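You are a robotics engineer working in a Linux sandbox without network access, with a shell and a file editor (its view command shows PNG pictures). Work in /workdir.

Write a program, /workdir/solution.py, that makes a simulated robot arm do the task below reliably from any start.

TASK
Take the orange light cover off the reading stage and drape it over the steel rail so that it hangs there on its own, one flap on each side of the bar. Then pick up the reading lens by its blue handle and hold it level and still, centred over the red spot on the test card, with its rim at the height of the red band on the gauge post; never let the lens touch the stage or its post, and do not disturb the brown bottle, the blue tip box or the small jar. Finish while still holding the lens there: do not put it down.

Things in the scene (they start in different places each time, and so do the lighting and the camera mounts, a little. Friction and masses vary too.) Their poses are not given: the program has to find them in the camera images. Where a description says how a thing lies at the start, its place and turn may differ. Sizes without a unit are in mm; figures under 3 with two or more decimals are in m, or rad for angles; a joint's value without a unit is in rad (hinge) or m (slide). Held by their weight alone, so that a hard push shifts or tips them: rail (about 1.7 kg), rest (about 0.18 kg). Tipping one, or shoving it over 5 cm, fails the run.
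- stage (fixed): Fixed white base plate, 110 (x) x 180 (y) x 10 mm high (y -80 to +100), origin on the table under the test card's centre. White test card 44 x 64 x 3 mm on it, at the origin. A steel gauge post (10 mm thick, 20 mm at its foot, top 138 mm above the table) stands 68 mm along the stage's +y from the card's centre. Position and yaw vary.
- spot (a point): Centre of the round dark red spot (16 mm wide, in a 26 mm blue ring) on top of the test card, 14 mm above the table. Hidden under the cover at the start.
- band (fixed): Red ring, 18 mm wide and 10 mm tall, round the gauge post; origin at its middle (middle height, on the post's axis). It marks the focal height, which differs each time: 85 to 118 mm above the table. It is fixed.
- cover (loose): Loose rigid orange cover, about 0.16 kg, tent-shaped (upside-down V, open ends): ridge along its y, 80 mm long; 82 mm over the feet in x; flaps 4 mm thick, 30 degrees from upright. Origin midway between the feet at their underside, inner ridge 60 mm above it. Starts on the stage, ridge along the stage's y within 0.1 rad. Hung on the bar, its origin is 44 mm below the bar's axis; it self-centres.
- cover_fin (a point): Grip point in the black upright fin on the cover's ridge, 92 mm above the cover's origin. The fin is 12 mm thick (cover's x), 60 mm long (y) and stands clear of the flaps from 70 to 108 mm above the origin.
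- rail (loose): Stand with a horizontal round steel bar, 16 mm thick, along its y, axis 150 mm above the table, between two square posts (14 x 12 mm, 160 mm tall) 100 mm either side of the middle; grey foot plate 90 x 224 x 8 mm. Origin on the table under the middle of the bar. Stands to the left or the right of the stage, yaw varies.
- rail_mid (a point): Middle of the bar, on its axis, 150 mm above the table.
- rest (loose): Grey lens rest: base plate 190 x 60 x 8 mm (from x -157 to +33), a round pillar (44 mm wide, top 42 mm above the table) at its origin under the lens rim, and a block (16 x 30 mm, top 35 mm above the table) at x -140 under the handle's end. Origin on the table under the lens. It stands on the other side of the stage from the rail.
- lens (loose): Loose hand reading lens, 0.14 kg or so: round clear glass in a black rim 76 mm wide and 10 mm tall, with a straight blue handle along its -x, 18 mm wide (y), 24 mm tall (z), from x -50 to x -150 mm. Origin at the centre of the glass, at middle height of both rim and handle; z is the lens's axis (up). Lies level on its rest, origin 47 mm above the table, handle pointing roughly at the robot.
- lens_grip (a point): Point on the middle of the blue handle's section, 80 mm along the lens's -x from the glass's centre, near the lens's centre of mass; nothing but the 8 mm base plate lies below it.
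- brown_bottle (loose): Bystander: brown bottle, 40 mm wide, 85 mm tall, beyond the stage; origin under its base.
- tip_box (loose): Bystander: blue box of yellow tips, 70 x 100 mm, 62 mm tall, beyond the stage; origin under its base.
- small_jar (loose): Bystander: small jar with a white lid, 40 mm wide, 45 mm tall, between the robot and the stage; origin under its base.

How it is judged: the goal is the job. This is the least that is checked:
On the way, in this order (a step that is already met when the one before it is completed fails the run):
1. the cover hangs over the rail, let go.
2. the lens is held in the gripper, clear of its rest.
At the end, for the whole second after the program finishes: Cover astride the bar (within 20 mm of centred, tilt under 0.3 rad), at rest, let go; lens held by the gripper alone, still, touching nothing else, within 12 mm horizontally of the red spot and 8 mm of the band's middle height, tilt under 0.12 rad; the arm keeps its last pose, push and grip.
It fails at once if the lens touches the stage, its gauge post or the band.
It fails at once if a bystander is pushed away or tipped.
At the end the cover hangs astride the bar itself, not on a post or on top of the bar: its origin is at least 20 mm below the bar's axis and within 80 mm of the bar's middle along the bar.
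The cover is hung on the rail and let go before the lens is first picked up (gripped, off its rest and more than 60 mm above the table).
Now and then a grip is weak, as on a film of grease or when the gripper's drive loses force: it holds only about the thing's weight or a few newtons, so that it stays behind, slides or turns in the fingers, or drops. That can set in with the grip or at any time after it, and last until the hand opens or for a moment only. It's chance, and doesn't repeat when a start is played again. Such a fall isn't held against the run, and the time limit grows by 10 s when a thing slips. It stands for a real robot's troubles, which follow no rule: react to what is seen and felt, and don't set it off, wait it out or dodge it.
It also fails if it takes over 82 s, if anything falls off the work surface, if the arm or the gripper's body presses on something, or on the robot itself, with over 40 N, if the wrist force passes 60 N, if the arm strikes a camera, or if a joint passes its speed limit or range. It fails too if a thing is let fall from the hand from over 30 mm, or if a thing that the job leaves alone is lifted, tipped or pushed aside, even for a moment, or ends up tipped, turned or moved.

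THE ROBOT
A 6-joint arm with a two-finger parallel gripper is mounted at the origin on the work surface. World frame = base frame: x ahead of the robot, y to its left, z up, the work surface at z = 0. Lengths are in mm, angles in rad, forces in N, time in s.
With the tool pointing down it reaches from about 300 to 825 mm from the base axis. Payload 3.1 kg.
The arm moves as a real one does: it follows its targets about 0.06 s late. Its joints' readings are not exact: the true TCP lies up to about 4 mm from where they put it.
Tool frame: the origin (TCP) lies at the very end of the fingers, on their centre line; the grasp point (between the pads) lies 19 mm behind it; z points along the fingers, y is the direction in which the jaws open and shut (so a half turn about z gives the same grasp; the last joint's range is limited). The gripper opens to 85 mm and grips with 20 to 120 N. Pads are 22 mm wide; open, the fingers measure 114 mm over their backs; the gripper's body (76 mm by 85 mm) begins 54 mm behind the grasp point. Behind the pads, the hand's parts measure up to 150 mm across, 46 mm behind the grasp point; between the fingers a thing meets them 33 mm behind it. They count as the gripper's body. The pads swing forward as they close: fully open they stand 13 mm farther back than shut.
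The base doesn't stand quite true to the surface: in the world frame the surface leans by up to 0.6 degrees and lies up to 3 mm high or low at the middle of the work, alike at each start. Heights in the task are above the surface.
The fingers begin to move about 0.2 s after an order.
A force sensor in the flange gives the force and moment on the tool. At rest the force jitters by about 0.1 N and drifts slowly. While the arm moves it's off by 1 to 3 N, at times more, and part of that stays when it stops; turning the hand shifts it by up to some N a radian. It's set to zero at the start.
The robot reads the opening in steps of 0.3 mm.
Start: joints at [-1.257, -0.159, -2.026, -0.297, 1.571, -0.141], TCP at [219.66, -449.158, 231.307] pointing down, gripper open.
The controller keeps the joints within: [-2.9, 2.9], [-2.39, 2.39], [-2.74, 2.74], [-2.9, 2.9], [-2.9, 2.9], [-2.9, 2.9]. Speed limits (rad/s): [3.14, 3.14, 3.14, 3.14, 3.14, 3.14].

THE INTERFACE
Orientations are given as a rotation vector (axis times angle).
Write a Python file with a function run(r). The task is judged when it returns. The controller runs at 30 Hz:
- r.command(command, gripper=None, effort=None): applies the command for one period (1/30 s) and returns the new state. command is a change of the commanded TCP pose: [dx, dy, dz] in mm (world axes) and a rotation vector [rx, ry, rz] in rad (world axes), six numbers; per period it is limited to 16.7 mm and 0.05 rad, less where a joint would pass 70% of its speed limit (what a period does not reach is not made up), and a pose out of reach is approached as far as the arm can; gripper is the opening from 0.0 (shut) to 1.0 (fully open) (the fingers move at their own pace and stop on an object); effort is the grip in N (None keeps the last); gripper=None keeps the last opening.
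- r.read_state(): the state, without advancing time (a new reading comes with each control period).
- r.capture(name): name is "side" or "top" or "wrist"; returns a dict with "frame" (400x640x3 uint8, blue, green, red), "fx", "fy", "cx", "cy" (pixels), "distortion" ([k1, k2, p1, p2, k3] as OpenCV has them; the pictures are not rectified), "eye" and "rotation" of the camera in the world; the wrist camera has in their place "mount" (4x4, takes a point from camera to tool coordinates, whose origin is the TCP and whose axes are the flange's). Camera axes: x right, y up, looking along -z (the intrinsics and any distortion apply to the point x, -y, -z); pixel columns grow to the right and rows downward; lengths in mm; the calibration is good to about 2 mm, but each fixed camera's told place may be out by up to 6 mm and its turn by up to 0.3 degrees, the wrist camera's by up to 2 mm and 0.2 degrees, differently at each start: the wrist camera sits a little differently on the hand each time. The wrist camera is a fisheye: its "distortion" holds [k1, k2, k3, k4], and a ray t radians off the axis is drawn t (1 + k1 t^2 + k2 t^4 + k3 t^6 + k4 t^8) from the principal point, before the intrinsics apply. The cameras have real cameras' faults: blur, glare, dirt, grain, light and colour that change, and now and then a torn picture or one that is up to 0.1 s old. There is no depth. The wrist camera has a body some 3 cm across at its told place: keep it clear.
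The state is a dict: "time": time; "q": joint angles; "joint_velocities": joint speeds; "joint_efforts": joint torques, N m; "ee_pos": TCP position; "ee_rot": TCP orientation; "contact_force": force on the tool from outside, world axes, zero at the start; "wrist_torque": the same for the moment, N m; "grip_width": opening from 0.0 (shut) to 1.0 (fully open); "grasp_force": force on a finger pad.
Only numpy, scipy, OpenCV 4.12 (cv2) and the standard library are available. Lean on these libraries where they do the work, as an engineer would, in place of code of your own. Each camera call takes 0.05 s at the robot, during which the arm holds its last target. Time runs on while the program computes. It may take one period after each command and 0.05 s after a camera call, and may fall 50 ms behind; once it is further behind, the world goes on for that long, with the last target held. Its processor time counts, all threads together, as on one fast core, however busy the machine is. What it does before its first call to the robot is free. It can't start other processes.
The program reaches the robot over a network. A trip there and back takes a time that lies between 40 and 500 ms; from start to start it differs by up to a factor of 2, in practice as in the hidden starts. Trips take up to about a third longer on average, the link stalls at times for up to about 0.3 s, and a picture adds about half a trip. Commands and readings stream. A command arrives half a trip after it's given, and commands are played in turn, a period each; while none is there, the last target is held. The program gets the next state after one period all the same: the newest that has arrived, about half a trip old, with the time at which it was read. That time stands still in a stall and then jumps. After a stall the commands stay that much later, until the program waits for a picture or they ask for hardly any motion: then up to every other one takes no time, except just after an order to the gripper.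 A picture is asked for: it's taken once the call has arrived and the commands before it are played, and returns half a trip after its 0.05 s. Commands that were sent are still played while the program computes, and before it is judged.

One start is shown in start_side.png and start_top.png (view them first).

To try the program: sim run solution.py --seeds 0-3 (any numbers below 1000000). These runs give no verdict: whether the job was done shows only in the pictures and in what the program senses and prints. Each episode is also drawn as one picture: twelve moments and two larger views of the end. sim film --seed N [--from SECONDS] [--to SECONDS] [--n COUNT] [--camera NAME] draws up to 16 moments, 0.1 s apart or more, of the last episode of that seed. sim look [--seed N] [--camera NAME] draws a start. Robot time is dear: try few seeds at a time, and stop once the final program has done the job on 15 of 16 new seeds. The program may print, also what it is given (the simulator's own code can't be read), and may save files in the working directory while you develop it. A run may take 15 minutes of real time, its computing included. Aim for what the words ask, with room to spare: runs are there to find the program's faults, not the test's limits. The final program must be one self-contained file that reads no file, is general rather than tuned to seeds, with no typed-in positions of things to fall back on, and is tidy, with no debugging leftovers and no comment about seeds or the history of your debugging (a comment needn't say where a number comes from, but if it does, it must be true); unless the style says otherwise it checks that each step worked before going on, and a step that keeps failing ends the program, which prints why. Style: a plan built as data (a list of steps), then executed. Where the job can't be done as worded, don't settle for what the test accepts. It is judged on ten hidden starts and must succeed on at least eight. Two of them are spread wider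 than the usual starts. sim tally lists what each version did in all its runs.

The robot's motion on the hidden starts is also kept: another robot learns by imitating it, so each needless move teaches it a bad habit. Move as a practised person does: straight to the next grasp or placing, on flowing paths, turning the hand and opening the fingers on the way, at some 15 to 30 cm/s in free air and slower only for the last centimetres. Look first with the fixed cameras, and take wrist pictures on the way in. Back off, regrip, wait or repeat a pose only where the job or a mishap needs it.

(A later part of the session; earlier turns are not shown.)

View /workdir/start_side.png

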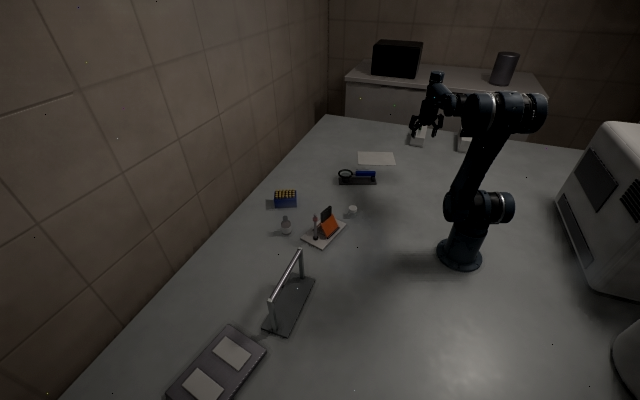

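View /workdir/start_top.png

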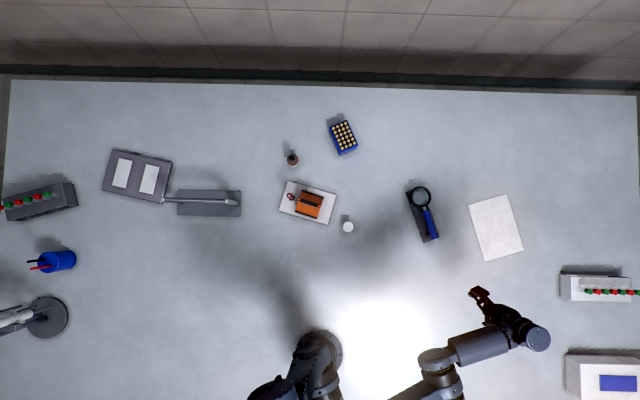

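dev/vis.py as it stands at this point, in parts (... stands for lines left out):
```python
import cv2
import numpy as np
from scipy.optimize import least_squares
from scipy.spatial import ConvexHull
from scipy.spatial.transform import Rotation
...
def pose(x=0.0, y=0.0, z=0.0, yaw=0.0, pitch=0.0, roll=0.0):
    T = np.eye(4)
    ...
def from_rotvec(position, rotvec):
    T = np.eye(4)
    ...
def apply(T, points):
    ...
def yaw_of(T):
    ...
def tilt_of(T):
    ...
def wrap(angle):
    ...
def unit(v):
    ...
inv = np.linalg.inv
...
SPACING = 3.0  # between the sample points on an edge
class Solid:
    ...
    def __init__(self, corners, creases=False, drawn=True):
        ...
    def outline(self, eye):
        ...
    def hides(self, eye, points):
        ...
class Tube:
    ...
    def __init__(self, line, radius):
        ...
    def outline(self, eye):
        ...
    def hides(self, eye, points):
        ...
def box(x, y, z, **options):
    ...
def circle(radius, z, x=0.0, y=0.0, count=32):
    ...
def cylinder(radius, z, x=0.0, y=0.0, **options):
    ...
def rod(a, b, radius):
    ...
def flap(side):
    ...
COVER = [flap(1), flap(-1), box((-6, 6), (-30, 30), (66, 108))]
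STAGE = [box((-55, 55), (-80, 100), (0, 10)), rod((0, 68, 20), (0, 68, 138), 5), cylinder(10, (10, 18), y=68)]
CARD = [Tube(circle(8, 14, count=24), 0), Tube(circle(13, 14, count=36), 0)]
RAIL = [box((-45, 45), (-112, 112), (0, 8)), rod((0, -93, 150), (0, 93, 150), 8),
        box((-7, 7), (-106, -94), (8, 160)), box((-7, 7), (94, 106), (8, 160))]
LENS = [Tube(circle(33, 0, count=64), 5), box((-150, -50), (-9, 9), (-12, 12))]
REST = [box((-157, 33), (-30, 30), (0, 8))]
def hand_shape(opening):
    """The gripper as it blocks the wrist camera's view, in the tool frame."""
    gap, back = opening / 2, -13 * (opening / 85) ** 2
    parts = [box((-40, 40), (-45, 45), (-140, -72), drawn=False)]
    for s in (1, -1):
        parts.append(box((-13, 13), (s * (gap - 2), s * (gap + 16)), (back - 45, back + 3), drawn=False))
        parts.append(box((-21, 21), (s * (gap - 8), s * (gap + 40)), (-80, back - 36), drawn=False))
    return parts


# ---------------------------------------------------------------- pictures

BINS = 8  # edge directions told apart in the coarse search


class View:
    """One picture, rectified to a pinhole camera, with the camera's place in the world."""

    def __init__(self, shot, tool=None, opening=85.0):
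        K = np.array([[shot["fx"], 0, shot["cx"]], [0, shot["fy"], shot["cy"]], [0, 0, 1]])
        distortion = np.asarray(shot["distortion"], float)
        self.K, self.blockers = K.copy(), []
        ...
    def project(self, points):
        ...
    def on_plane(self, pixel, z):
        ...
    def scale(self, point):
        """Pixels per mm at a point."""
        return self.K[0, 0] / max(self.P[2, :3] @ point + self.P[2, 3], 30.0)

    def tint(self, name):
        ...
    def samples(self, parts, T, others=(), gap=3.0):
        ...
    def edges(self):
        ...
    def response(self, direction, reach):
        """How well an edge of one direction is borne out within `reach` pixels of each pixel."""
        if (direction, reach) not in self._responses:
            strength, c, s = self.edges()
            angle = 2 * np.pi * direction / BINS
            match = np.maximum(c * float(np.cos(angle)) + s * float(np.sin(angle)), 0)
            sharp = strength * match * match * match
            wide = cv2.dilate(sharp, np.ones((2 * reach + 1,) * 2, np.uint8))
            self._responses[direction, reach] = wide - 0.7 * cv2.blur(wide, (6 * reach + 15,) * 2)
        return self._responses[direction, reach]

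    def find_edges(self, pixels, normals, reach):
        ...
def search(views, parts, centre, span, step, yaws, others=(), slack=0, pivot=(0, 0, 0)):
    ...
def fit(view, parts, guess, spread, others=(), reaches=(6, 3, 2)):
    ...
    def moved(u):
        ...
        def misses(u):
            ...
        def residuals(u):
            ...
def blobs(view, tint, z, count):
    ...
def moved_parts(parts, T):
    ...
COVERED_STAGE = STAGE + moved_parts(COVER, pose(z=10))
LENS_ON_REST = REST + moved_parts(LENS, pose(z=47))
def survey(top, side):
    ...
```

```bash
cd /workdir; cat > solution.py <<'E'
"""Hang the light cover on the rail, then hold the reading lens at the focal height over the spot.

Things are found by matching outlines of their known shapes to the edges in a picture: roughly with
the fixed cameras, then closely with the wrist camera on the way in. PLAN, at the end, lists the steps.
Lengths are in mm, angles in rad, forces in N; poses are 4x4 matrices.
"""
import copy
from dataclasses import dataclass
from typing import Callable, NamedTuple

import cv2
import numpy as np
from numpy.linalg import inv, norm
from scipy.ndimage import convolve1d
from scipy.optimize import least_squares
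from scipy.spatial import ConvexHull
from scipy.spatial.distance import cdist
from scipy.spatial.transform import Rotation

cv2.setNumThreads(1)


class Setback(Exception):
    """A step did not work."""


# ---------------------------------------------------------------- poses

def pose(x=0.0, y=0.0, z=0.0, yaw=0.0, pitch=0.0, roll=0.0):
    T = np.eye(4)
    T[:3, :3] = Rotation.from_euler("ZYX", [yaw, pitch, roll]).as_matrix()
    T[:3, 3] = x, y, z
    return T


def coordinates(T):
    """The inverse of pose()."""
    return np.r_[T[:3, 3], Rotation.from_matrix(T[:3, :3]).as_euler("ZYX")]


def from_rotvec(position, rotvec):
    T = np.eye(4)
    T[:3, :3] = cv2.Rodrigues(np.array(rotvec, float))[0]
    T[:3, 3] = position
    return T


def apply(T, points):
    return np.asarray(points, float) @ T[:3, :3].T + T[:3, 3]


def yaw_of(T):
    return np.arctan2(T[1, 0], T[0, 0])


def tilt_of(T):
    return np.arccos(np.clip(T[2, 2], -1, 1))


def levelled(T, z=None):
    return pose(T[0, 3], T[1, 3], T[2, 3] if z is None else z, yaw_of(T))


def at_height(T, z):
    return pose(z=z - T[2, 3]) @ T


def apart(A, B):
    """Horizontal distance between two poses."""
    return norm(A[:2, 3] - B[:2, 3])


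def difference(A, B):
    """Distance and angle between two poses."""
    D = inv(A) @ B
    return norm(D[:3, 3]), Rotation.from_matrix(D[:3, :3]).magnitude()


def wrap(angle):
    return (angle + np.pi) % (2 * np.pi) - np.pi


def unit(v):
    return v / (norm(v, axis=-1, keepdims=True) + 1e-9)


def around(limit, step):
    count = round(limit / step)
    return step * np.arange(-count, count + 1)


HALF_TURN = pose(yaw=np.pi)

# ---------------------------------------------------------------- shapes

SPACING = 3.0  # between sample points along an edge
DARK, ANY, LIGHT = -1, 0, 1  # a part against its background


class Solid:
    """A convex body. `edges` says which of its edges are looked for: "outline", "top" or "none"."""

    def __init__(self, corners, edges="outline", shade=ANY):
        hull = ConvexHull(corners)
        self.planes, self.edges, self.shade = np.unique(hull.equations.round(6), axis=0), edges, shade
        rows = []
        for i, (triangle, neighbours) in enumerate(zip(hull.simplices, hull.neighbors)):
            for k, j in enumerate(neighbours):
                n1, n2 = hull.equations[i, :3], hull.equations[j, :3]
                wanted = edges == "outline" or (edges == "top" and max(n1[2], n2[2]) > 0.99)
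                if wanted and j > i and n1 @ n2 < 0.9999:
                    a, b = hull.points[np.delete(triangle, k)]
                    count = max(1, round(norm(b - a) / SPACING))
                    rows += [[a + (b - a) * (m + 0.5) / count, unit(b - a), n1, n2] for m in range(count)]
        self.rows = np.array(rows).reshape(-1, 4, 3)

    def placed(self, T):
        other = copy.copy(self)
        other.planes, other.rows = self.planes @ inv(T), self.rows @ T[:3, :3].T
        other.rows[:, 0] += T[:3, 3]
        return other

    def outline(self, eye):
        """Edge points as seen from the eye, with their tangents and outward directions."""
        p, t, n1, n2 = self.rows.transpose(1, 0, 2)
        if self.edges == "top":
            return p, t, (n1 + n2) * (1, 1, 0)
        f1, f2 = ((eye - p) * n1).sum(1), ((eye - p) * n2).sum(1)
        seen = (f1 > 0) ^ (f2 > 0)
        return p[seen], t[seen], unit(n1 * np.abs(f2)[:, None] + n2 * np.abs(f1)[:, None])[seen]

    def hides(self, eye, points):
        room = -(self.planes[:, :3] @ eye + self.planes[:, 3]) - 0.2
        rate = (points - eye) @ self.planes[:, :3].T
        share = room / np.where(rate == 0, 1e-9, rate)
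        enter = np.where(rate < 0, share, 0).max(1)
        leave = np.where(rate >= 0, share, 1).min(1)
        return enter < np.minimum(leave, 1)


class Tube:
    """A round bar along a polyline."""

    def __init__(self, line, radius, shade=ANY):
        self.line, self.radius, self.shade = line, radius, shade
        self.centres, self.tangents = (line[1:] + line[:-1]) / 2, unit(np.diff(line, axis=0))

    def placed(self, T):
        return Tube(apply(T, self.line), self.radius, self.shade)

    def outline(self, eye):
        side = unit(np.cross(self.tangents, self.centres - eye))
        outward = np.vstack([side, -side])
        return np.vstack([self.centres] * 2) + self.radius * outward, np.vstack([self.tangents] * 2), outward

    def hides(self, eye, points):
        to_centres = self.centres - eye
        along = unit(points - eye) @ to_centres.T
        across = (to_centres ** 2).sum(1) - along ** 2
        return ((across < (self.radius + 1) ** 2) & (along < norm(points - eye, axis=1)[:, None])).any(1)


def box(x, y, z, bevel=0.0, **options):
    corners = np.array([(a, b, c) for a in x for b in y for c in z], float)
    inward = bevel * np.sign(corners.mean(0) - corners)
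    return Solid(np.vstack([corners + inward * (1 - axis) for axis in np.eye(3)]), **options)


def circle(radius, z, y=0.0, count=24):
    a = np.linspace(0, 2 * np.pi, count + 1)
    return np.c_[radius * np.cos(a), y + radius * np.sin(a), np.full(count + 1, z)]


def cylinder(radius, z, y=0.0, **options):
    return Solid(np.vstack([circle(radius, height, y)[:-1] for height in z]), **options)


def flap(side):
    section = [(41, 2), (37.5, 0), (0, 68), (0, 60)]
    return Solid([(side * x, y, z) for x, z in section for y in (-40, 40)])


def placed(parts, T):
    return [part.placed(T) for part in parts]


POST_Y, POST_TOP, PLATE_TOP = 68.0, 138.0, 10.0
BAND_RANGE = (85.0, 118.0)
BAR_HEIGHT, RAIL_TOP, HANG_HEIGHT = 150.0, 160.0, 106.0
REST_HEIGHT = 47.0

STAGE = [box((-55, 55), (-80, 100), (0, PLATE_TOP), edges="top", shade=LIGHT),
         cylinder(5, (18, POST_TOP), POST_Y), cylinder(10, (PLATE_TOP, 18), POST_Y, shade=DARK)]
SPOT = [cylinder(13, (13.8, 13.9), edges="top", shade=DARK), cylinder(8, (13.9, 14), edges="top")]
BAND = [cylinder(9, (-5, 5))]
COVER = [flap(1), flap(-1), box((-6, 6), (-30, 30), (66, 108), bevel=1)]
RAIL = [box((-45, 45), (-112, 112), (0, 8), edges="top"),
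        Tube(np.linspace((0, -93, BAR_HEIGHT), (0, 93, BAR_HEIGHT), 63), 8),
        box((-7, 7), (-106, -94), (8, RAIL_TOP)), box((-7, 7), (94, 106), (8, RAIL_TOP))]
LENS = [Tube(circle(33, 0, count=72), 4.6, shade=DARK), box((-150, -50), (-9, 9), (-12, 12), bevel=1.5),
        box((-50, -36), (-6, 6), (-5, 5), edges="none")]
COVERED_STAGE = STAGE + placed(COVER, pose(z=PLATE_TOP))
LENS_ON_REST = [box((-157, 33), (-30, 30), (0, 8), edges="top")] + placed(LENS, pose(z=REST_HEIGHT))

PALM = box((-15, 15), (-75, 75), (-130, -68), edges="none")
FINGER = [box((-13, 13), (-1, 15), (-45, 2), edges="none"), box((-17, 17), (-7, 42), (-75, -41), edges="none")]


def gripper_shape(opening):
    """What the gripper hides from the wrist camera, in the tool frame."""
    T = pose(0, opening / 2, -13 * (opening / 85) ** 2)
    return [PALM] + placed(FINGER, T) + placed(FINGER, HALF_TURN @ T)


# ---------------------------------------------------------------- pictures

DIRECTIONS = 8  # edge directions told apart by the coarse search


class View:
    """One picture, rectified to a pinhole camera, with the camera's place in the world."""

    def __init__(self, shot, tool, opening):
        K = np.array([[shot["fx"], 0, shot["cx"]], [0, shot["fy"], shot["cy"]], [0, 0, 1]])
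        distortion, frame = np.asarray(shot["distortion"], float), shot["frame"]
        self.K, self.blockers = K.copy(), []
        if "mount" in shot:
            self.K[:2, 2] += 100, 60
            maps = cv2.fisheye.initUndistortRectifyMap(K, distortion, np.eye(3), self.K, (840, 520), cv2.CV_16SC2)
            camera = tool @ shot["mount"]
            self.blockers = placed(gripper_shape(opening), tool)
        else:
            maps = cv2.initUndistortRectifyMap(K, distortion, None, K, frame.shape[1::-1], cv2.CV_16SC2)
            camera = from_rotvec(shot["eye"], shot["rotation"])
        self.eye = camera[:3, 3]
        self.P = self.K @ inv(camera @ np.diag([1, -1, -1, 1]))[:3]
        inside = cv2.remap(np.ones(frame.shape[:2], np.uint8), *maps, cv2.INTER_NEAREST)
        self.inside = cv2.erode(inside, np.ones((7, 7), np.uint8), borderValue=0) > 0
        # The grey table fills most of a picture, so it sets the exposure and the white balance.
        grey = np.percentile(frame[80:320:8, 80:560:8].reshape(-1, 3), 60, axis=0) + 2
        flat = cv2.remap(frame, *maps, cv2.INTER_LINEAR, borderMode=cv2.BORDER_REPLICATE)
        self.image = cv2.GaussianBlur(cv2.transform(flat.astype(np.float32), np.diag(1 / grey)), (0, 0), 0.7)
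        self.tone = cv2.sqrt(self.image + 0.05)
        self._edges, self._responses = None, {}

    def project(self, points):
        h = points @ self.P[:, :3].T + self.P[:, 3]
        return h[:, :2] / np.maximum(h[:, 2:], 1.0)

    def on_plane(self, pixel, z):
        ray = np.linalg.solve(self.P[:, :3], [pixel[0], pixel[1], 1.0])
        return self.eye + ray * (z - self.eye[2]) / ray[2]

    def scale(self, point):
        """Pixels per mm at a point."""
        return self.K[0, 0] / max(self.P[2, :3] @ point + self.P[2, 3], 30.0)

    def sees(self, points, others=()):
        col, row = np.clip(self.project(points), 0, np.array(self.inside.shape[::-1]) - 1).astype(int).T
        seen = self.inside[row, col]
        for part in [*others, *self.blockers]:
            seen &= ~part.hides(self.eye, points)
        return seen

    def samples(self, parts, T, others=(), gap=3.0):
        """The visible outline of a thing at pose T: points in its frame, outward normals in the picture, shades."""
        eye = apply(inv(T), self.eye)
        outlines = [part.outline(eye) for part in parts]
        stride = max(1, round(gap / (SPACING * self.scale(T[:3, 3]))))
        owner = np.concatenate([np.full(len(outline[0]), i) for i, outline in enumerate(outlines)])[::stride]
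        points, tangents, outward = (np.vstack(column)[::stride] for column in zip(*outlines))
        seen = self.sees(apply(T, points), others)
        for i, part in enumerate(parts):
            seen &= (owner == i) | ~part.hides(eye, points)
        pixels = self.project(apply(T, points))
        normals = unit(self.project(apply(T, points + tangents)) - pixels)[:, ::-1] * (1, -1)
        normals[(normals * (self.project(apply(T, points + outward)) - pixels)).sum(1) < 0] *= -1
        return points[seen], normals[seen], np.array([part.shade for part in parts])[owner[seen]]

    def tint(self, name):
        b, g, r = cv2.split(self.image)
        excess = r - np.maximum(b, g) if name == "red" else b - np.maximum(r, g)
        return np.maximum(excess, 0) / (r + g + b + 0.3) * self.inside

    def blobs(self, tint, z, count):
        """The places within the arm's reach, at height z, where a colour ("red" or "blue") is strongest."""
        scale = self.scale(self.on_plane(self.K[:2, 2], z))
        strength, places = cv2.blur(self.tint(tint), (int(30 * scale) | 1,) * 2), []
        for _ in range(12):
            _, peak, _, pixel = cv2.minMaxLoc(strength)
            cv2.circle(strength, pixel, int(75 * scale), 0, -1)
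            place = self.on_plane(pixel, z)
            if peak > 0.015 and place[0] > 100 and 250 < norm(place[:2]) < 850:
                places.append(place)
        return places[:count]

    def edges(self):
        """Edge strength (0 to 1), and the cosine and sine of twice the edge's direction."""
        if self._edges is None:
            gx, gy = cv2.Sobel(self.tone, -1, 1, 0, scale=1 / 8), cv2.Sobel(self.tone, -1, 0, 1, scale=1 / 8)
            xx, yy, xy = (cv2.transform(m, np.full((1, 3), 1 / 3)) for m in (gx * gx, gy * gy, gx * gy))
            size = cv2.sqrt(xx + yy)
            noise = float(np.median(size[::5, ::5]))
            excess = np.maximum(size - 2 * noise, 0)
            strength = excess / (excess + 0.5 * cv2.blur(size, (7, 7)) + 2 * noise + 0.006) * self.inside
            self._edges = strength, (xx - yy) / (xx + yy + 1e-9), 2 * xy / (xx + yy + 1e-9)
        return self._edges

    def response(self, direction, reach):
        """How well an edge of one direction is borne out within `reach` pixels of each pixel."""
        if (direction, reach) not in self._responses:
            strength, c, s = self.edges()
            angle = 2 * np.pi * direction / DIRECTIONS
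            match = np.maximum(c * float(np.cos(angle)) + s * float(np.sin(angle)), 0)
            wide = cv2.dilate(strength * match * match * match, np.ones((2 * reach + 1,) * 2, np.uint8))
            self._responses[direction, reach] = wide - 0.7 * cv2.blur(wide, (6 * reach + 15,) * 2)
        return self._responses[direction, reach]

    def find_edges(self, pixels, normals, shades, reach):
        """The offset along each normal to the best edge within `reach` pixels, and a weight (0 to 1) for it."""
        steps = np.arange(-reach - 1.5, reach + 1.6, 0.5)
        profile = 0
        for slide in (-1.5, 0, 1.5):
            grid = (pixels + slide * normals[:, ::-1] * (1, -1))[:, None] + steps[:, None] * normals[:, None]
            profile = profile + cv2.remap(self.tone, grid.astype(np.float32), None, cv2.INTER_LINEAR,
                                          borderMode=cv2.BORDER_REPLICATE) / 3
        change = profile[:, 2:] - profile[:, :-2]
        slope = norm(change, axis=2) * (change.sum(2) * shades[:, None] <= 0)
        before, here, after, offsets = slope[:, :-2], slope[:, 1:-1], slope[:, 2:], steps[2:-2]
        merit = np.where((here >= before) & (here > after), here, 0) * np.exp(-(offsets / reach) ** 2)
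        rows, best = np.arange(len(pixels)), merit.argmax(1)
        a, b, c = before[rows, best], here[rows, best], after[rows, best]
        offset = offsets[best] + 0.25 * np.clip((c - a) / np.maximum(2 * b - a - c, 1e-6), -1, 1)
        return offset, np.where(merit[rows, best] > 0, b * b / (b * b + 0.03 ** 2), 0)


def search(views, parts, guess, span, step, turns, frame=None, others=()):
    """Slide a thing over a grid in a frame's xy plane and turn it about that frame's z: (best pose, score).

    The frame defaults to the thing's own. Further views may disagree with the first by the cameras' errors.
    """
    frame = guess if frame is None else frame
    nx, ny = (2 * int(half / step) + 1 for half in span)
    corner, axes = apply(frame, (-(nx // 2) * step, -(ny // 2) * step, 0)) - frame[:3, 3], frame[:3, :2] * step
    best, best_score = guess, -np.inf
    for turn in turns:
        T, total = frame @ pose(yaw=turn) @ inv(frame) @ guess, 0
        for view in views:
            scale = view.scale(T[:3, 3])
            points, normals, _ = view.samples(parts, T, others, gap=max(5.0, 7 * scale))
            directions = np.round(np.arctan2(normals[:, 1], normals[:, 0]) / np.pi * DIRECTIONS).astype(int)
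            origins = (apply(T, points) + corner) @ view.P[:, :3].T + view.P[:, 3]
            H, score = np.c_[view.P[:, :3] @ axes, np.zeros(3)], np.zeros((ny, nx), np.float32)
            for origin, direction in zip(origins, directions % DIRECTIONS):
                H[:, 2] = origin
                score += cv2.warpPerspective(view.response(direction, int(step * scale / 2.5)), H, (nx, ny),
                                             flags=cv2.INTER_NEAREST | cv2.WARP_INVERSE_MAP)
            if view is not views[0]:
                score = cv2.dilate(score, np.ones((2 * int(12 / step) + 1,) * 2, np.uint8))
            total = total + score / max(len(points), 40) / len(views)
        _, peak, _, cell = cv2.minMaxLoc(total)
        if peak > best_score:
            best, best_score = pose(*(corner + axes @ cell)) @ T, peak
    return best, best_score


def fit(view, parts, guess, spread, others=(), reaches=(7, 4, 2)):
    """Refine a pose against a picture's edges: (pose, share of its visible outline that was found).

    `spread` is how far the guess may be out, along and about the thing's own axes.
    """
    spread = np.array(spread, float)
    free = spread > 0

    def moved(u):
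        delta = np.zeros(6)
        delta[free] = u * spread[free]
        return guess @ from_rotvec(delta[:3], delta[3:])

    def across(u):
        return (view.project(apply(moved(u), points)) * normals).sum(1)

    def residuals(u):
        miss = across(u) - goal
        return np.r_[0.5 * miss * np.sqrt(weight / (1 + (3 * miss / reach) ** 2)), u]

    u = np.zeros(free.sum())
    for reach in reaches:
        points, normals, shades = view.samples(parts, moved(u), others)
        if len(points) < 8:
            return guess, 0.0
        offset, weight = view.find_edges(view.project(apply(moved(u), points)), normals, shades, reach)
        goal = across(u) + offset
        u = least_squares(residuals, u, method="lm", xtol=1e-3, ftol=1e-3, max_nfev=60).x
    return moved(u), np.mean(weight * (np.abs(across(u) - goal) < 1.5))


def locate(view, parts, guess, slack, turn, spread, others=()):
    """Find a thing that stands within `slack` and `turn` of a guess."""
    rough, _ = search([view], parts, guess, (slack, slack), 2, around(turn, 0.03), others=others)
    return fit(view, parts, rough, spread, others)


def band_height(view, stage, others):
    """The band's height above the stage's origin, or None if it isn't seen well."""
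    shell = np.vstack([circle(8.5, z, POST_Y, 16) for z in (-4, -2, 0, 2, 4)] + [circle(7, 5, POST_Y, 16)])
    core = [STAGE[1].placed(stage), *others]
    redness, heights, scores = view.tint("red"), np.arange(BAND_RANGE[0] - 5, BAND_RANGE[1] + 6), []
    for height in heights:
        points = apply(stage, shell + (0, 0, height))
        col, row = view.project(points[view.sees(points, core)]).round().astype(int).T
        scores.append(np.sqrt(redness[row, col]).mean() if len(col) > len(shell) / 3 else 0.0)
    scores = np.array(scores)
    if scores.max() < 0.15:
        return None
    rough = np.average(heights, weights=np.maximum(scores - 0.9 * scores.max(), 0))
    band, support = fit(view, BAND, stage @ pose(0, POST_Y, rough), (0.5, 0.5, 3, 0, 0, 0), core, (4, 3, 2))
    return (inv(stage) @ band)[2, 3] if support > 0.4 else None


# ---------------------------------------------------------------- the arm

RATE = 30
FAST, APPROACH, SLOW = 280.0, 200.0, 60.0  # mm/s
TURN_RATE = 1.1  # rad/s
BLEND = np.hanning(15)[1:-1] / np.hanning(15).sum()  # rounds a path's corners, start and end
FULL_OPENING = 85.0
WRIST_LIMIT = 2.8
BUMP = 15.0  # upward force that counts as a contact
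FLIP = np.diag([1.0, -1.0, -1.0, 1.0])


def wrist_angle(hand):
    """The last joint's angle for a downward hand pose, and the base joint's."""
    x, y = hand[:2, 3]
    base = np.arctan2(y, x) - np.arcsin(70 / max(np.hypot(x, y), 200))
    return wrap(base - yaw_of(hand)), base


class Arm:
    """Moves the hand frame: origin at the TCP, z up the fingers, x toward the wrist camera."""

    def __init__(self, robot):
        self.robot, self.state = robot, robot.read_state()
        self.target = self.unwrapped(self.hand)

    @property
    def hand(self):
        return from_rotvec(self.state["ee_pos"], self.state["ee_rot"]) @ FLIP

    @property
    def opening(self):
        return self.state["grip_width"] * FULL_OPENING

    @staticmethod
    def unwrapped(hand):
        """Coordinates of a hand pose, with the yaw counted the way the last joint can turn."""
        v, (wrist, base) = coordinates(hand), wrist_angle(hand)
        v[3] = base - np.clip(wrist, -WRIST_LIMIT, WRIST_LIMIT)
        return v

    def send(self, target, opening=None, effort=None):
        turn = cv2.Rodrigues(pose(*target)[:3, :3] @ pose(*self.target)[:3, :3].T)[0].ravel()
        gripper = None if opening is None else opening / FULL_OPENING
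        self.state = self.robot.command(np.r_[target[:3] - self.target[:3], turn], gripper, effort)
        self.target = target

    def wait(self, done, seconds):
        for _ in range(round(seconds * RATE)):
            if done():
                return True
            self.send(self.target)
        return done()

    def settle(self):
        self.wait(lambda: np.abs(self.state["joint_velocities"]).max() < 0.025
                  and norm(self.state["ee_pos"] - self.target[:3]) < 5, 1.0)

    def move(self, legs, opening=None, effort=None, shut=False, watch=None, feel=False):
        """Flow through legs of (hand pose, speed). Returns False if `feel` is set and a contact cut it short.

        `opening` is ordered at the start; with `shut`, the fingers are timed to close on arrival.
        `watch` is called each period and raises a Setback to stop the motion.
        """
        path = [self.target]
        for hand, speed in legs:
            start, end = path[-1], self.unwrapped(hand)
            seconds = max(norm(end[:3] - start[:3]) / speed, norm(end[3:] - start[3:]) / TURN_RATE)
            path.extend(np.linspace(start, end, max(1, round(seconds * RATE)) + 1)[1:])
        path = np.pad(path, ((len(BLEND) // 2,) * 2, (0, 0)), "edge")
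        path = convolve1d(path, BLEND, axis=0, mode="nearest")[1:]
        calm, pressed = self.state["contact_force"][2], 0
        for i, target in enumerate(path):
            velocity = target - self.target
            self.send(target, 0.0 if shut and i >= len(path) - 4 else opening, effort)
            pressed = pressed + 1 if self.state["contact_force"][2] - calm > BUMP else 0
            if feel and pressed >= 2:
                self.send(np.r_[self.state["ee_pos"] + (0, 0, 1), self.target[3:]])
                return False
            try:
                if watch:
                    watch()
            except Setback:
                for share in np.linspace(1, 0, 7)[1:]:
                    self.send(self.target + share * velocity)
                raise
        return True

    def look(self, camera="wrist"):
        self.settle()
        shot = self.robot.capture(camera)
        self.state = self.robot.read_state()
        return View(shot, self.hand @ FLIP, self.opening)

    def resync(self):
        """Commands are relative: at rest, take the measured pose for the commanded one."""
        if norm(self.state["ee_pos"] - self.target[:3]) < 6:
            self.target = self.unwrapped(self.hand)


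# ---------------------------------------------------------------- the job

FOUND = 0.5  # least share of an outline that must be borne out
READY_OPENING = 44.0
SAFE_HEIGHT = 240.0  # of the TCP above the table: clears the cover's fin on the rail
LENS_CRUISE = 168.0  # of the lens above the table: clears the gauge post
RELEASE_GAP = 3.0


@dataclass
class Thing:
    """A thing to pick up, and what is known about it at the moment."""
    name: str
    parts: list
    tint: str
    tint_centre: tuple  # of its coloured part, in its own frame
    grasp: np.ndarray  # hand pose in its frame
    hover: np.ndarray  # hand pose in its frame from which it is looked at
    thickness: float
    effort: float
    symmetric: bool  # under a half turn
    heights: tuple  # above the table, at which it may come to lie
    pose: np.ndarray = None  # where it lies, or lay before it was picked up
    in_hand: np.ndarray = None  # its pose in the hand frame while it is held
    disturbed: bool = False


class Job:
    def __init__(self, robot):
        self.arm = Arm(robot)
        self.cover = Thing("cover", COVER, "red", (0, 0, 35), pose(0, 0, 73, -np.pi / 2),
                           pose(0, 0, 190, -np.pi / 2), 12, 45, True, (4, HANG_HEIGHT))
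        self.lens = Thing("lens", LENS, "blue", (-100, 0, 8), pose(-80, 0, -21),
                          pose(-66, 0, 105), 18, 70, False, (14, 30, REST_HEIGHT))
        self.stage = self.rail = self.view = None
        self.table = 0.0
        self.band_readings = []
        self.weak_readings = 0

    # -------- looking

    def survey(self):
        """Find the stage with the cover, the lens and the rail with the fixed cameras."""
        views = top, _ = self.arm.look("top"), self.arm.look("side")

        def best(name, parts, candidates):
            T, score = max(candidates, key=lambda c: c[1], default=(None, 0))
            if score < 0.15:
                raise Setback(f"the {name} was not found by the fixed cameras")
            return fit(top, parts, T, (4, 4, 0, 0, 0, 0.04), reaches=(2, 2))[0]

        self.stage = best("stage", COVERED_STAGE, [
            search(views, COVERED_STAGE, pose(x, y), (32, 32), 4, around(1.1, 0.08))
            for x, y, _ in top.blobs("red", 45, 2)])
        rest = best("lens", LENS_ON_REST, [
            search(views, LENS_ON_REST, pose(x + 100, y), (45, 32), 4, around(1.3, 0.065), pose(x, y))
            for x, y, _ in top.blobs("blue", 55, 3)])
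        beside = pose(self.stage[0, 3] - 30, self.stage[1, 3] + np.copysign(310, self.stage[1, 3] - rest[1, 3]))
        self.rail = best("rail", RAIL, [search(views, RAIL, beside, (270, 210), 5, around(1.0, 0.065))])
        self.cover.pose, self.lens.pose = self.stage @ pose(z=PLATE_TOP), rest @ pose(z=REST_HEIGHT)

    def hunt(self, view, thing):
        """Look for a thing anywhere in a picture, turned any way: (pose, support)."""
        found = [(None, 0.0)]
        for height in thing.heights:
            for x, y, _ in view.blobs(thing.tint, self.table + height + thing.tint_centre[2], 2):
                frame = pose(x, y, self.table + height)
                T, score = search([view], thing.parts, frame @ pose(-thing.tint_centre[0]), (44, 44), 4,
                                  around(np.pi / 2 if thing.symmetric else np.pi, 0.09), frame)
                if score > 0.1:
                    found.append(fit(view, thing.parts, T, (6, 6, 8, 0.1, 0.1, 0.1), reaches=(10, 7, 4, 3, 2)))
        return max(found, key=lambda f: f[1])

    def measure_stage(self, view, others, covered):
        """Update the stage's pose and the band's height from a wrist picture. False if it isn't seen."""
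        parts = STAGE if covered else STAGE + SPOT
        if self.band_readings:
            others = others + placed(BAND, self.stage @ pose(0, POST_Y, self.band))
        spread = (4, 4, 4, 0.006, 0.006, 0.03)
        stage, support = locate(view, parts, self.stage, 10, 0.12 if covered else 0.03, spread, others)
        if support < FOUND or not view.sees(apply(stage, [(0, 0, 14)]))[0]:
            return False
        self.stage, self.table = stage, stage[2, 3]
        height = band_height(view, stage, others[:-1] if self.band_readings else others)
        if height is not None:
            self.band_readings.append(height)
        return True

    @property
    def band(self):
        return np.median(self.band_readings) if self.band_readings else BAND_RANGE[1]

    def measure_hold(self, thing):
        """See how a thing sits in the fingers; returns how far it has moved and turned since last known."""
        self.check_held(thing)
        self.view = view = self.arm.look()
        hand = self.arm.hand
        guess = hand @ thing.in_hand
        spread = np.abs(thing.in_hand[:3, :3].T.round()) @ np.c_[(4, 2, 4), (0.015, 0.04, 0.02)]
        T, support = fit(view, thing.parts, guess, spread.T.ravel(), reaches=(14, 8, 4, 2))
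        if support < FOUND + 0.1:
            # Between the pads a thing can only slide in their plane and turn about the jaws' axis.
            rough, _ = search([view], thing.parts, guess, (26, 36), 2, around(0.9, 0.045),
                              hand @ pose(z=15, roll=np.pi / 2))
            T, support = max((T, support), fit(view, thing.parts, rough, spread.T.ravel()), key=lambda f: f[1])
        if support < FOUND:
            return None
        before, thing.in_hand = thing.in_hand, inv(hand) @ T
        return difference(before, thing.in_hand)

    def see_hold(self, thing):
        """measure_hold, with a second picture if the first is spoilt."""
        change = self.measure_hold(thing) or self.measure_hold(thing)
        if change is None:
            raise Setback(f"the {thing.name} can't be made out in the hand")
        return change

    def hangs(self, cover):
        x, y, z = (inv(self.rail) @ cover)[:3, 3]
        return abs(x) < 15 and abs(y) < 60 and abs(z - HANG_HEIGHT) < 12 and tilt_of(cover) < 0.3

    # -------- feeling

    def is_held(self, thing):
        return thing.in_hand is not None and self.arm.opening > thing.thickness - 5

    def check_held(self, thing):
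        if not self.is_held(thing):
            raise Setback(f"the {thing.name} slipped out of the fingers")

    def check_firm(self, thing):
        self.check_held(thing)
        self.weak_readings = self.weak_readings + 1 if self.arm.state["grasp_force"] < thing.effort / 3 else 0
        if self.weak_readings >= 3:
            raise Setback(f"the grip on the {thing.name} went weak")

    # -------- moving

    def nearer_turn(self, T, grasp):
        """Of a symmetric thing's two poses, the one whose grasp takes the least turning within the wrist's range."""
        def cost(option):
            hand = option @ grasp
            turning = abs(self.arm.unwrapped(hand)[3] - self.arm.target[3])
            return turning + 10 * (abs(wrist_angle(hand)[0]) > WRIST_LIMIT - 0.05)
        return min((T, T @ HALF_TURN), key=cost)

    def fly(self, hand, opening):
        """Take the empty hand to a pose, rising first only as far as the way there needs."""
        here, legs = pose(*self.arm.target), []
        way = np.linspace(here[:2, 3], hand[:2, 3], 30)
        near_rail = cdist(way, apply(self.rail, np.linspace((0, -100, 0), (0, 100, 0), 9))[:, :2]).min() < 100
        clear = self.table + (SAFE_HEIGHT if near_rail else POST_TOP + 15)
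        if apart(here, hand) > 30 and here[2, 3] < clear - 15:
            legs.append((at_height(here, clear), APPROACH))
        self.arm.move(legs + [(hand, FAST)], opening)

    def lower(self, hand, last, speed, **options):
        """Go to a hand pose, the last stretch straight down and slowly."""
        legs = [(hand, speed)]
        if self.arm.target[2] > hand[2, 3] + last + 5:
            legs.insert(0, (pose(z=last) @ hand, APPROACH))
        return self.arm.move(legs, feel=True, **options)

    def release(self, thing):
        self.arm.send(self.arm.target, READY_OPENING)
        thing.in_hand = None
        if not self.arm.wait(lambda: self.arm.opening > thing.thickness + 18, 2.0):
            raise Setback("the fingers don't open")

    def put_back(self, thing):
        """Return a badly held thing to where it lay, and let go."""
        self.measure_hold(thing)
        here, down = pose(*self.arm.target), pose(z=RELEASE_GAP) @ thing.pose @ inv(thing.in_hand)
        if apart(here, down) > 25:
            height = max(here[2, 3], self.table + LENS_CRUISE)
            self.arm.move([(at_height(here, height), APPROACH), (at_height(down, height), APPROACH),
                           (pose(z=45) @ down, APPROACH)], watch=lambda: self.check_held(thing))
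            self.measure_hold(thing)
            down = pose(z=RELEASE_GAP) @ thing.pose @ inv(thing.in_hand)
        # The least grip keeps the force low should it land early.
        self.lower(down, 20, 30, effort=20, watch=lambda: self.check_held(thing))
        self.release(thing)

    # -------- steps for either thing

    def clear_hand(self, thing):
        """After a mishap: put back what is still held, or note where it was lost."""
        thing.disturbed = True
        if self.is_held(thing):
            try:
                return self.put_back(thing)
            except Setback as setback:
                print(f"putting the {thing.name} back: {setback}")
        if thing.in_hand is not None:
            lost_at = self.arm.hand @ thing.in_hand
            if apart(lost_at, thing.pose) > 25:
                thing.pose = levelled(lost_at, self.table + thing.heights[0])
            self.release(thing)

    def sight(self, thing):
        """Go above a thing and fix its pose with the wrist camera."""
        for attempt in range(3):
            if thing.symmetric:
                thing.pose = self.nearer_turn(thing.pose, thing.grasp)
            hover = levelled(thing.pose) @ thing.hover
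            if thing.disturbed:
                near_rail = apart(hover, self.rail) < 200
                hover = at_height(hover, max(hover[2, 3], self.table + (SAFE_HEIGHT if near_rail else 170)))
            self.fly(hover, FULL_OPENING)
            self.view = view = self.arm.look()
            self.arm.resync()
            spread = (5, 5, 6, 0.08, 0.08, 0.06) if thing.disturbed else (5, 5, 4, 0.008, 0.008, 0.05)
            T, support = locate(view, thing.parts, thing.pose, 24, 0.15, spread)
            if support < FOUND or (thing.disturbed and support < FOUND + 0.15):
                T, support = max((T, support), self.hunt(view, thing), key=lambda f: f[1])
            if support < FOUND:
                if attempt == 1:
                    self.seek(thing)
                continue
            if thing.symmetric:
                T = self.nearer_turn(T, thing.grasp)
            (shift, turn), thing.pose = difference(thing.pose @ thing.grasp, T @ thing.grasp), T
            if shift < 50 and turn < 0.6:
                return
        raise Setback(f"the {thing.name} is not seen lying so that it can be gripped")

    def seek(self, thing):
        """Swing the arm out of the top camera's way and look for a lost thing from there."""
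        x, y = thing.pose[:2, 3]
        bearing = np.arctan2(y, x) - np.copysign(0.9, y)
        self.fly(pose(420 * np.cos(bearing), 420 * np.sin(bearing), self.table + SAFE_HEIGHT, bearing), FULL_OPENING)
        T, support = self.hunt(self.arm.look("top"), thing)
        thing.disturbed = True
        if support >= FOUND:
            thing.pose = levelled(T)

    def grip(self, thing):
        """Go down round the thing's grip point and close the fingers."""
        grasp = thing.pose @ thing.grasp
        # A lens that has dropped is taken less deeply, to keep the fingertips off what it lies on.
        grasp = grasp @ pose(z=np.clip(self.table + 14 - grasp[2, 3], 0, 12))
        here = pose(*self.arm.target)
        legs = [(grasp @ pose(z=16), APPROACH), (grasp, SLOW)]
        if apart(here, grasp) > 20 or difference(here, grasp)[1] > 0.2:
            legs.insert(0, (grasp @ pose(z=60), APPROACH))
        if not self.arm.move(legs, READY_OPENING, thing.effort, shut=True, feel=True):
            raise Setback(f"the fingers met something on the way down to the {thing.name}")
        self.arm.wait(lambda: self.arm.opening < thing.thickness + 3
                      and self.arm.state["grasp_force"] > 0.7 * thing.effort or self.arm.opening < 4, 1.0)
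        if abs(self.arm.opening - thing.thickness) > 4:
            self.release(thing)
            raise Setback(f"the fingers did not close on the {thing.name}")
        thing.in_hand, self.weak_readings = inv(self.arm.hand) @ thing.pose, 0
        if self.arm.state["grasp_force"] < thing.effort / 3:
            raise Setback(f"the grip on the {thing.name} is weak")

    # -------- the cover

    def sight_cover(self):
        surveyed = self.cover.pose
        self.sight(self.cover)
        if self.hangs(self.cover.pose):
            return "sight lens"
        if not self.cover.disturbed:
            # The fixed cameras' error is much the same for everything they found.
            shift = self.cover.pose[:3, 3] - surveyed[:3, 3]
            self.stage = pose(*shift) @ self.stage
            self.table = self.stage[2, 3]
            if self.measure_stage(self.view, placed(COVER, self.cover.pose), covered=True):
                self.cover.pose, _ = fit(self.view, COVER, levelled(self.cover.pose, self.table + PLATE_TOP),
                                         (2, 2, 0.3, 0, 0, 0.02), reaches=(3, 2))
            shift[2] = self.table
            self.rail, self.lens.pose = pose(*shift) @ self.rail, pose(*shift) @ self.lens.pose

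    def carry_cover(self):
        """Lift the cover clear of the gauge post and bring it over the bar."""
        cover, here = self.cover, pose(*self.arm.target)
        self.rail = self.nearer_turn(self.rail, cover.grasp)
        over = self.rail @ pose(z=RAIL_TOP + 30) @ cover.grasp
        clear = RAIL_TOP + 30 if apart(here, self.rail) < 200 else POST_TOP + 15
        lifted = at_height(here, self.table + clear + cover.grasp[2, 3])
        rising = at_height(pose(*(0.2 * (over - lifted)[:3, 3])) @ lifted, over[2, 3])

        def watch():
            # Once under way, the rail is the nearest place to set a weakly held cover down.
            (self.check_firm if apart(self.arm.hand, here) < 15 else self.check_held)(cover)

        self.arm.move([(lifted, FAST), (rising, FAST), (over, FAST)], watch=watch)

    def hang_cover(self):
        """Fix the bar's place, lower the cover onto it, let go and see that it stays."""
        cover = self.cover
        for _ in range(3):
            self.see_hold(cover)
            held = placed(COVER, self.arm.hand @ cover.in_hand)
            rail, support = locate(self.view, RAIL, self.rail, 16, 0.06, (4, 4, 2, 0.005, 0.005, 0.03), held)
            if support >= FOUND - 0.1:
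                break
        else:
            raise Setback("the rail is not seen below the cover")
        self.rail = rail
        hung = levelled(rail @ pose(z=HANG_HEIGHT))
        self.lower(pose(z=RELEASE_GAP) @ hung @ inv(cover.in_hand), 12, 40, effort=25,
                   watch=lambda: self.check_held(cover))
        self.release(cover)
        cover.pose = hung
        for _ in range(2):
            T, support = fit(self.arm.look(), COVER, hung, (3, 4, 4, 0.03, 0.08, 0.03), reaches=(14, 8, 4, 2))
            if support >= FOUND and self.hangs(T):
                return
        raise Setback("the cover is not seen hanging on the bar")

    # -------- the lens

    def reading_pose(self):
        """The lens over the spot at the band's height, its handle turned no more than the rail requires."""
        rail = np.vstack([np.linspace((0, -106, 0), (0, 106, 0), 22), circle(50, 0)])
        hand = np.vstack([np.linspace((-80, -65, 0), (-80, 65, 0), 9), circle(45, 0) - (80, 0, 0),
                          np.linspace((-150, 0, 0), (-110, 0, 0), 4)])

        def cost(turn):
            room = cdist(apply(self.stage @ pose(yaw=turn), hand)[:, :2], apply(self.rail, rail)[:, :2]).min()
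            return abs(turn) + max(0, 40 - room) / 10

        return levelled(self.stage @ pose(z=self.band, yaw=min(around(0.4, 0.1), key=cost)))

    def carry_lens(self):
        """Lift the lens and bring it up to the stage, stopping short of it to see how it is held."""
        lens, goal = self.lens, self.reading_pose()
        x, y, _ = apply(inv(goal), lens.pose[:3, 3])
        x, y = 150 * unit(np.array([min(x, 0), y]))
        short = at_height(goal @ pose(x, y), self.table + LENS_CRUISE)
        clear = 115 if apart(lens.pose, goal) > 190 else LENS_CRUISE
        lifted = at_height(lens.pose, self.table + clear)
        self.arm.move([(lifted @ inv(lens.in_hand), FAST), (short @ inv(lens.in_hand), FAST)],
                      watch=lambda: self.check_firm(lens))
        shift, turn = self.see_hold(lens)
        if shift > 8 or turn > 0.12 + (0.2 if lens.disturbed else 0):
            raise Setback("the lens has slid or turned in the fingers")
        self.measure_stage(self.view, placed(LENS, self.arm.hand @ lens.in_hand), covered=False)

    def present_lens(self):
        """Bring the lens over the spot and down to the band's height, and see that it stays there."""
        lens, goal = self.lens, self.reading_pose()
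        past_post = apply(inv(self.stage), (self.arm.hand @ lens.in_hand)[:3, 3])[1] > -20
        above = at_height(goal, self.table + (LENS_CRUISE if past_post else self.band + 25))
        legs = [(above, APPROACH), (goal @ pose(z=12), APPROACH), (goal, SLOW)]
        for _ in range(6):
            if legs:
                self.arm.move([(T @ inv(lens.in_hand), speed) for T, speed in legs],
                              watch=lambda: self.check_firm(lens))
            shift, turn = self.see_hold(lens)
            if shift > 8 or turn > 0.12 or self.arm.state["grasp_force"] < lens.effort / 3:
                raise Setback("the lens is slipping in the fingers")
            held = self.arm.hand @ lens.in_hand
            seen = self.measure_stage(self.view, placed(LENS, held), covered=False) and self.band_readings
            goal = pose(*self.reading_pose()[:3, 3], yaw_of(goal))
            off, high = apart(held, goal), held[2, 3] - goal[2, 3]
            in_place = off < 3.5 and abs(high) < 2.5 and tilt_of(held) < 0.05
            if seen and in_place and shift < 1.5 and turn < 0.025:
                print(f"holding the lens {off:.1f} mm off the spot, {high:+.1f} mm from the band's middle "
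                      f"({self.band:.1f} mm), tilted {tilt_of(held):.3f} rad")
                return
            legs = [] if in_place else [(goal, SLOW)]
        raise Setback("the lens is not seen steady over the spot")


# ---------------------------------------------------------------- the plan

class Step(NamedTuple):
    name: str
    action: Callable  # checks its own result; may return the name of a later step to skip to
    restart: str  # the step to resume at after a setback
    thing: str = None  # what has to be cleared from the hand first


PLAN = [
    Step("survey", Job.survey, "survey"),
    Step("sight cover", Job.sight_cover, "sight cover", "cover"),
    Step("grip cover", lambda job: job.grip(job.cover), "sight cover", "cover"),
    Step("carry cover", Job.carry_cover, "sight cover", "cover"),
    Step("hang cover", Job.hang_cover, "sight cover", "cover"),
    Step("sight lens", lambda job: job.sight(job.lens), "sight lens", "lens"),
    Step("grip lens", lambda job: job.grip(job.lens), "sight lens", "lens"),
    Step("carry lens", Job.carry_lens, "sight lens", "lens"),
    Step("present lens", Job.present_lens, "sight lens", "lens"),
]
MOST_SETBACKS = 4  # of any one step


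def run(r):
    job, names = Job(r), [step.name for step in PLAN]
    setbacks, index = dict.fromkeys(names, 0), 0
    while index < len(PLAN):
        step = PLAN[index]
        try:
            skip_to = step.action(job)
            index = names.index(skip_to) if skip_to else index + 1
        except Setback as setback:
            print(f"{job.arm.state['time']:.1f} s, {step.name}: {setback}")
            setbacks[step.name] += 1
            if setbacks[step.name] >= MOST_SETBACKS:
                print(f"giving up: '{step.name}' failed {MOST_SETBACKS} times")
                return
            if step.thing:
                job.clear_hand(getattr(job, step.thing))
            index = names.index(step.restart)
E
cat > dev/wrap.py <<'E'
import sys,pickle,time,inspect,os; sys.path.insert(0,'/workdir')
import numpy as np, solution as S
FAULT=None
class R:
    def __init__(s,r): s.r=r; s.log=[]; s.shots=[]; s.step=''; s.n=0; s.done=False; s.force=0
    def read_state(s): return s.r.read_state()
    def capture(s,n):
        c=s.r.capture(n); s.shots.append((s.step,n,c,s.r.read_state(),len(s.log))); return c
    def command(s,c,g=None,e=None):
        s.n+=1
        if FAULT: c,g,e=FAULT(s,c,g,e)
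        st=s.r.command(c,g,e); s.log.append((s.step,c,g,st)); return st
def run(r):
    w=R(r); fits=[]; f0=S.fit
    names={id(getattr(S,n)):n for n in 'COVER LENS RAIL STAGE BAND COVERED_STAGE LENS_ON_REST'.split()}
    def fit(view,parts,guess,spread,others=(),reaches=(7,4,2)):
        T,su=f0(view,parts,guess,spread,others,reaches); n=names.get(id(parts),'STAGE+')
        fits.append((len(w.shots)-1,n,T,su,guess))
        c=S.coordinates(T); print('  %5.1f %-12s %-13s su %.2f  %6.1f %6.1f %6.1f  %5.2f %6.3f %6.3f'%(r.read_state()['time'],w.step,n,su,*c)); return T,su
    S.fit=fit
    def tag(st):
        def a(job): w.step=st.name; w.n=0; w.job=job; return st.action(job)
        return st._replace(action=a)
    S.PLAN[:]=[tag(s) for s in S.PLAN]
    try: S.run(w)
    finally:
        i=int(w.shots[0][2]['eye'][0]*1000); print('band',np.round(w.job.band_readings,1),'id',i)
        pickle.dump(dict(log=w.log,shots=w.shots,fits=fits),open('/workdir/data/r_%d.pkl'%i,'wb'))
E
cat > dev/draw.py <<'E'
import sys,pickle,cv2,numpy as np; sys.path.insert(0,'/workdir')
import solution as S
def draw(v,items,zoom=1):
    im=cv2.resize(np.clip(v.image**0.7*255*.65,0,255).astype(np.uint8),None,fx=zoom,fy=zoom,interpolation=cv2.INTER_CUBIC)
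    cols=[(0,255,0),(0,255,255),(255,0,255),(255,255,0)]
    for k,(parts,T) in enumerate(items):
        p,n,_=v.samples(parts,T)
        for q in v.project(S.apply(T,p)):
            cv2.circle(im,tuple(np.round(((q+.5)*zoom-.5)*16).astype(int).tolist()),8,cols[k%4],-1,cv2.LINE_AA,4)
    return im
def grid(ims,n):
    ims=list(ims)
    while len(ims)%n: ims.append(ims[0]*0)
    return np.vstack([np.hstack(ims[i:i+n]) for i in range(0,len(ims),n)])
def view(sh):
    t,n,c,s,i=sh; return S.View(c,S.from_rotvec(s['ee_pos'],s['ee_rot']),85*s['grip_width'])
if __name__=='__main__':
    ims=[]
    for i in sys.argv[1:]:
        d=pickle.load(open(f'/workdir/data/r_{i}.pkl','rb'))
        for k,sh in enumerate(d['shots']):
            if sh[1]!='wrist': continue
            it={}
            for j,n,T,su,g in d['fits']:
                if j==k and su>=it.get(n,(0,0,0))[2]-.05: it[n]=(S.STAGE+S.SPOT if n=='STAGE+' else getattr(S,n),T,su)
            im=draw(view(sh),[x[:2] for x in it.values()])[40:460,100:740].copy()
            cv2.putText(im,'%s %s %.1f'%(i,sh[0],sh[3]['time']),(5,410),0,.6,(255,255,255),1); ims.append(im)
    cv2.imwrite('/workdir/pics/m.png',grid(ims,3))
E
sim run dev/wrap.py --seeds 1-3
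```

```text
seed 1: ran (19.56 s, 1.15 s of it while the program computed)
  peaks (forces smoothed over 0.04 s; joint_speed as a share of its limit): {'wrist_N': 5.48, 'joint_speed': 0.29}
  printed:
        0.4 survey       COVERED_STAGE su 0.87   510.8  114.3    0.0   0.24  0.000  0.000
        0.6 survey       LENS_ON_REST  su 0.83   481.0  350.4    0.0   0.12  0.000  0.000
        0.9 survey       RAIL          su 0.86   495.2 -216.6    0.0  -0.07  0.000  0.000
        3.9 sight cover  COVER         su 0.81   514.1  105.2    5.9   0.20  0.003 -0.002
        3.9 sight cover  STAGE         su 0.88   516.9  108.3   -6.0   0.26  0.003  0.001
        3.9 sight cover  BAND          su 0.98   500.0  174.1   96.8   0.26  0.003  0.001
        3.9 sight cover  COVER         su 0.82   514.2  105.6    4.0   0.20  0.000  0.000
        7.9 hang cover   COVER         su 0.74   498.5 -228.1  188.1  -0.08 -0.003 -0.013
        8.0 hang cover   RAIL          su 0.39   495.1 -231.4   -5.8  -0.05  0.000 -0.000
        8.1 hang cover   COVER         su 0.70   499.7 -226.9  188.9  -0.08 -0.005 -0.016
        8.1 hang cover   RAIL          su 0.61   494.6 -231.0   -5.6  -0.07  0.005 -0.000
        9.7 hang cover   COVER         su 0.67   495.7 -234.0  102.5  -0.09  0.011 -0.007
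       12.8 sight lens   LENS          su 0.84   484.2  342.9   45.1   0.16 -0.001 -0.001
       15.6 carry lens   LENS          su 0.61   482.0  249.9  162.2   0.26  0.010 -0.004
       15.7 carry lens   STAGE+        su 0.82   513.9  107.9   -4.8   0.26  0.005  0.003
       15.7 carry lens   BAND          su 0.83   497.1  173.4   96.5   0.26  0.005  0.003
       17.5 present lens LENS          su 0.62   517.4  103.5   98.0   0.25  0.006 -0.003
       17.6 present lens STAGE+        su 0.83   515.0  108.9   -5.6   0.26  0.004  0.003
       17.6 present lens BAND          su 0.76   498.0  174.4   96.3   0.26  0.004  0.003
       18.2 present lens LENS          su 0.64   517.7  106.7   96.9   0.26  0.008 -0.002
       18.2 present lens STAGE+        su 0.85   515.0  108.8   -5.2   0.26  0.003  0.003
       18.2 present lens BAND          su 0.76   498.1  174.2   96.7   0.26  0.003  0.003
    holding the lens 3.0 mm off the spot, +0.4 mm from the band's middle (101.7 mm), tilted 0.009 rad
    band [102.7 101.1 101.7 101.8] id 428911
seed 2: ran (20.06 s, 1.32 s of it while the program computed)
  peaks (forces smoothed over 0.04 s; joint_speed as a share of its limit): {'wrist_N': 7.69, 'joint_speed': 0.31}
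  printed:
        0.4 survey       COVERED_STAGE su 0.91   575.7   68.1    0.0  -0.24  0.000  0.000
        0.6 survey       LENS_ON_REST  su 0.89   457.9  269.3    0.0   0.13  0.000  0.000
        0.9 survey       RAIL          su 0.63   560.0 -298.1    0.0  -0.32  0.000  0.000
        3.8 sight cover  COVER         su 0.81   573.9   65.5    4.3  -0.32  0.006 -0.001
        3.8 sight cover  STAGE         su 0.82   569.1   65.4   -8.7  -0.26  0.004  0.000
        3.9 sight cover  BAND          su 0.95   586.9  131.0  101.8  -0.26  0.004  0.000
        3.9 sight cover  COVER         su 0.80   574.4   65.8    1.3  -0.33  0.000  0.000
        8.0 hang cover   COVER         su 0.74   556.7 -303.6  186.9  -0.32 -0.002 -0.017
        8.0 hang cover   RAIL          su 0.69   557.2 -304.3   -8.3  -0.33  0.004 -0.000
        9.6 hang cover   COVER         su 0.70   558.8 -306.3  100.8  -0.33  0.012 -0.016
       12.9 sight lens   LENS          su 0.84   455.0  265.4   43.4   0.13 -0.001  0.000
       15.6 carry lens   LENS          su 0.62   494.2  193.7  158.7  -0.25 -0.001 -0.006
       15.7 carry lens   STAGE+        su 0.93   568.1   59.7   -7.5  -0.25  0.004  0.000
       17.6 present lens LENS          su 0.47   571.7   63.4  103.5  -0.26 -0.002 -0.003
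       17.8 present lens LENS          su 0.64   570.5   63.8  103.0  -0.26 -0.100 -0.004
       17.8 present lens STAGE+        su 0.75   567.9   63.7   -6.4  -0.26  0.003  0.001
       17.8 present lens BAND          su 0.86   585.4  129.2  102.0  -0.26  0.003  0.001
       18.6 present lens LENS          su 0.62   567.9   64.7  101.3  -0.26 -0.001 -0.004
       18.7 present lens STAGE+        su 0.73   568.9   62.7   -4.8  -0.26  0.001  0.001
       18.7 present lens BAND          su 0.86   586.3  128.3  103.6  -0.26  0.001  0.001
    holding the lens 2.3 mm off the spot, -2.3 mm from the band's middle (108.4 mm), tilted 0.004 rad
    band [110.5 108.4 108.3] id 426731
seed 3: ran (19.76 s, 1.27 s of it while the program computed)
  peaks (forces smoothed over 0.04 s; joint_speed as a share of its limit): {'wrist_N': 5.46, 'joint_speed': 0.28}
  printed:
        0.4 survey       COVERED_STAGE su 0.94   565.1   24.2    0.0   0.06  0.000  0.000
        0.6 survey       LENS_ON_REST  su 0.69   448.6  293.1    0.0  -0.08  0.000  0.000
        0.8 survey       RAIL          su 0.74   565.5 -240.0    0.0  -0.25  0.000  0.000
        3.6 sight cover  COVER         su 0.88   561.9   25.8    5.7  -0.00  0.003 -0.003
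        3.6 sight cover  STAGE         su 0.89   564.2   25.2   -5.5   0.04  0.001  0.001
        3.6 sight cover  BAND          su 0.98   561.8   93.1  113.8   0.04  0.001  0.001
        3.6 sight cover  COVER         su 0.89   562.0   26.2    4.5  -0.00  0.000  0.000
        7.4 hang cover   COVER         su 0.74   561.8 -240.7  187.3  -0.26 -0.006 -0.012
        7.5 hang cover   RAIL          su 0.61   566.1 -227.1   -5.6  -0.25  0.003  0.001
        9.1 hang cover   COVER         su 0.69   565.9 -229.4  101.7  -0.25  0.017 -0.012
       12.2 sight lens   LENS          su 0.85   450.9  294.8   44.2  -0.06  0.000  0.001
       15.4 carry lens   LENS          su 0.48   507.7  158.1  163.5   0.04 -0.002 -0.004
       15.6 carry lens   LENS          su 0.63   506.5  158.1  163.2   0.04 -0.095 -0.005
       15.6 carry lens   STAGE+        su 0.88   564.1   24.4   -4.0   0.04  0.001  0.002
       17.4 present lens LENS          su 0.60   566.8   19.8  116.1   0.03 -0.008 -0.004
       17.6 present lens LENS          su 0.63   566.9   19.8  115.1   0.03  0.040 -0.003
       17.6 present lens STAGE+        su 0.84   564.3   25.4   -5.4   0.04  0.002  0.003
       17.6 present lens BAND          su 0.83   562.2   92.9  113.2   0.04  0.002  0.003
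       18.4 present lens LENS          su 0.63   567.1   22.9  114.6   0.04 -0.011 -0.002
       18.4 present lens STAGE+        su 0.84   564.4   25.3   -5.1   0.04  0.002  0.004
       18.4 present lens BAND          su 0.76   562.3   92.7  113.6   0.04  0.002  0.004
    holding the lens 3.1 mm off the spot, +1.3 mm from the band's middle (118.5 mm), tilted 0.011 rad
    band [119.2 118.5 118.4] id 455664
seed 1 drawn, picture: /workdir/pics/film_23_1.png
seed 2 drawn, picture: /workdir/pics/film_23_2.png
seed 3 drawn, picture: /workdir/pics/film_23_3.png
3 run
```

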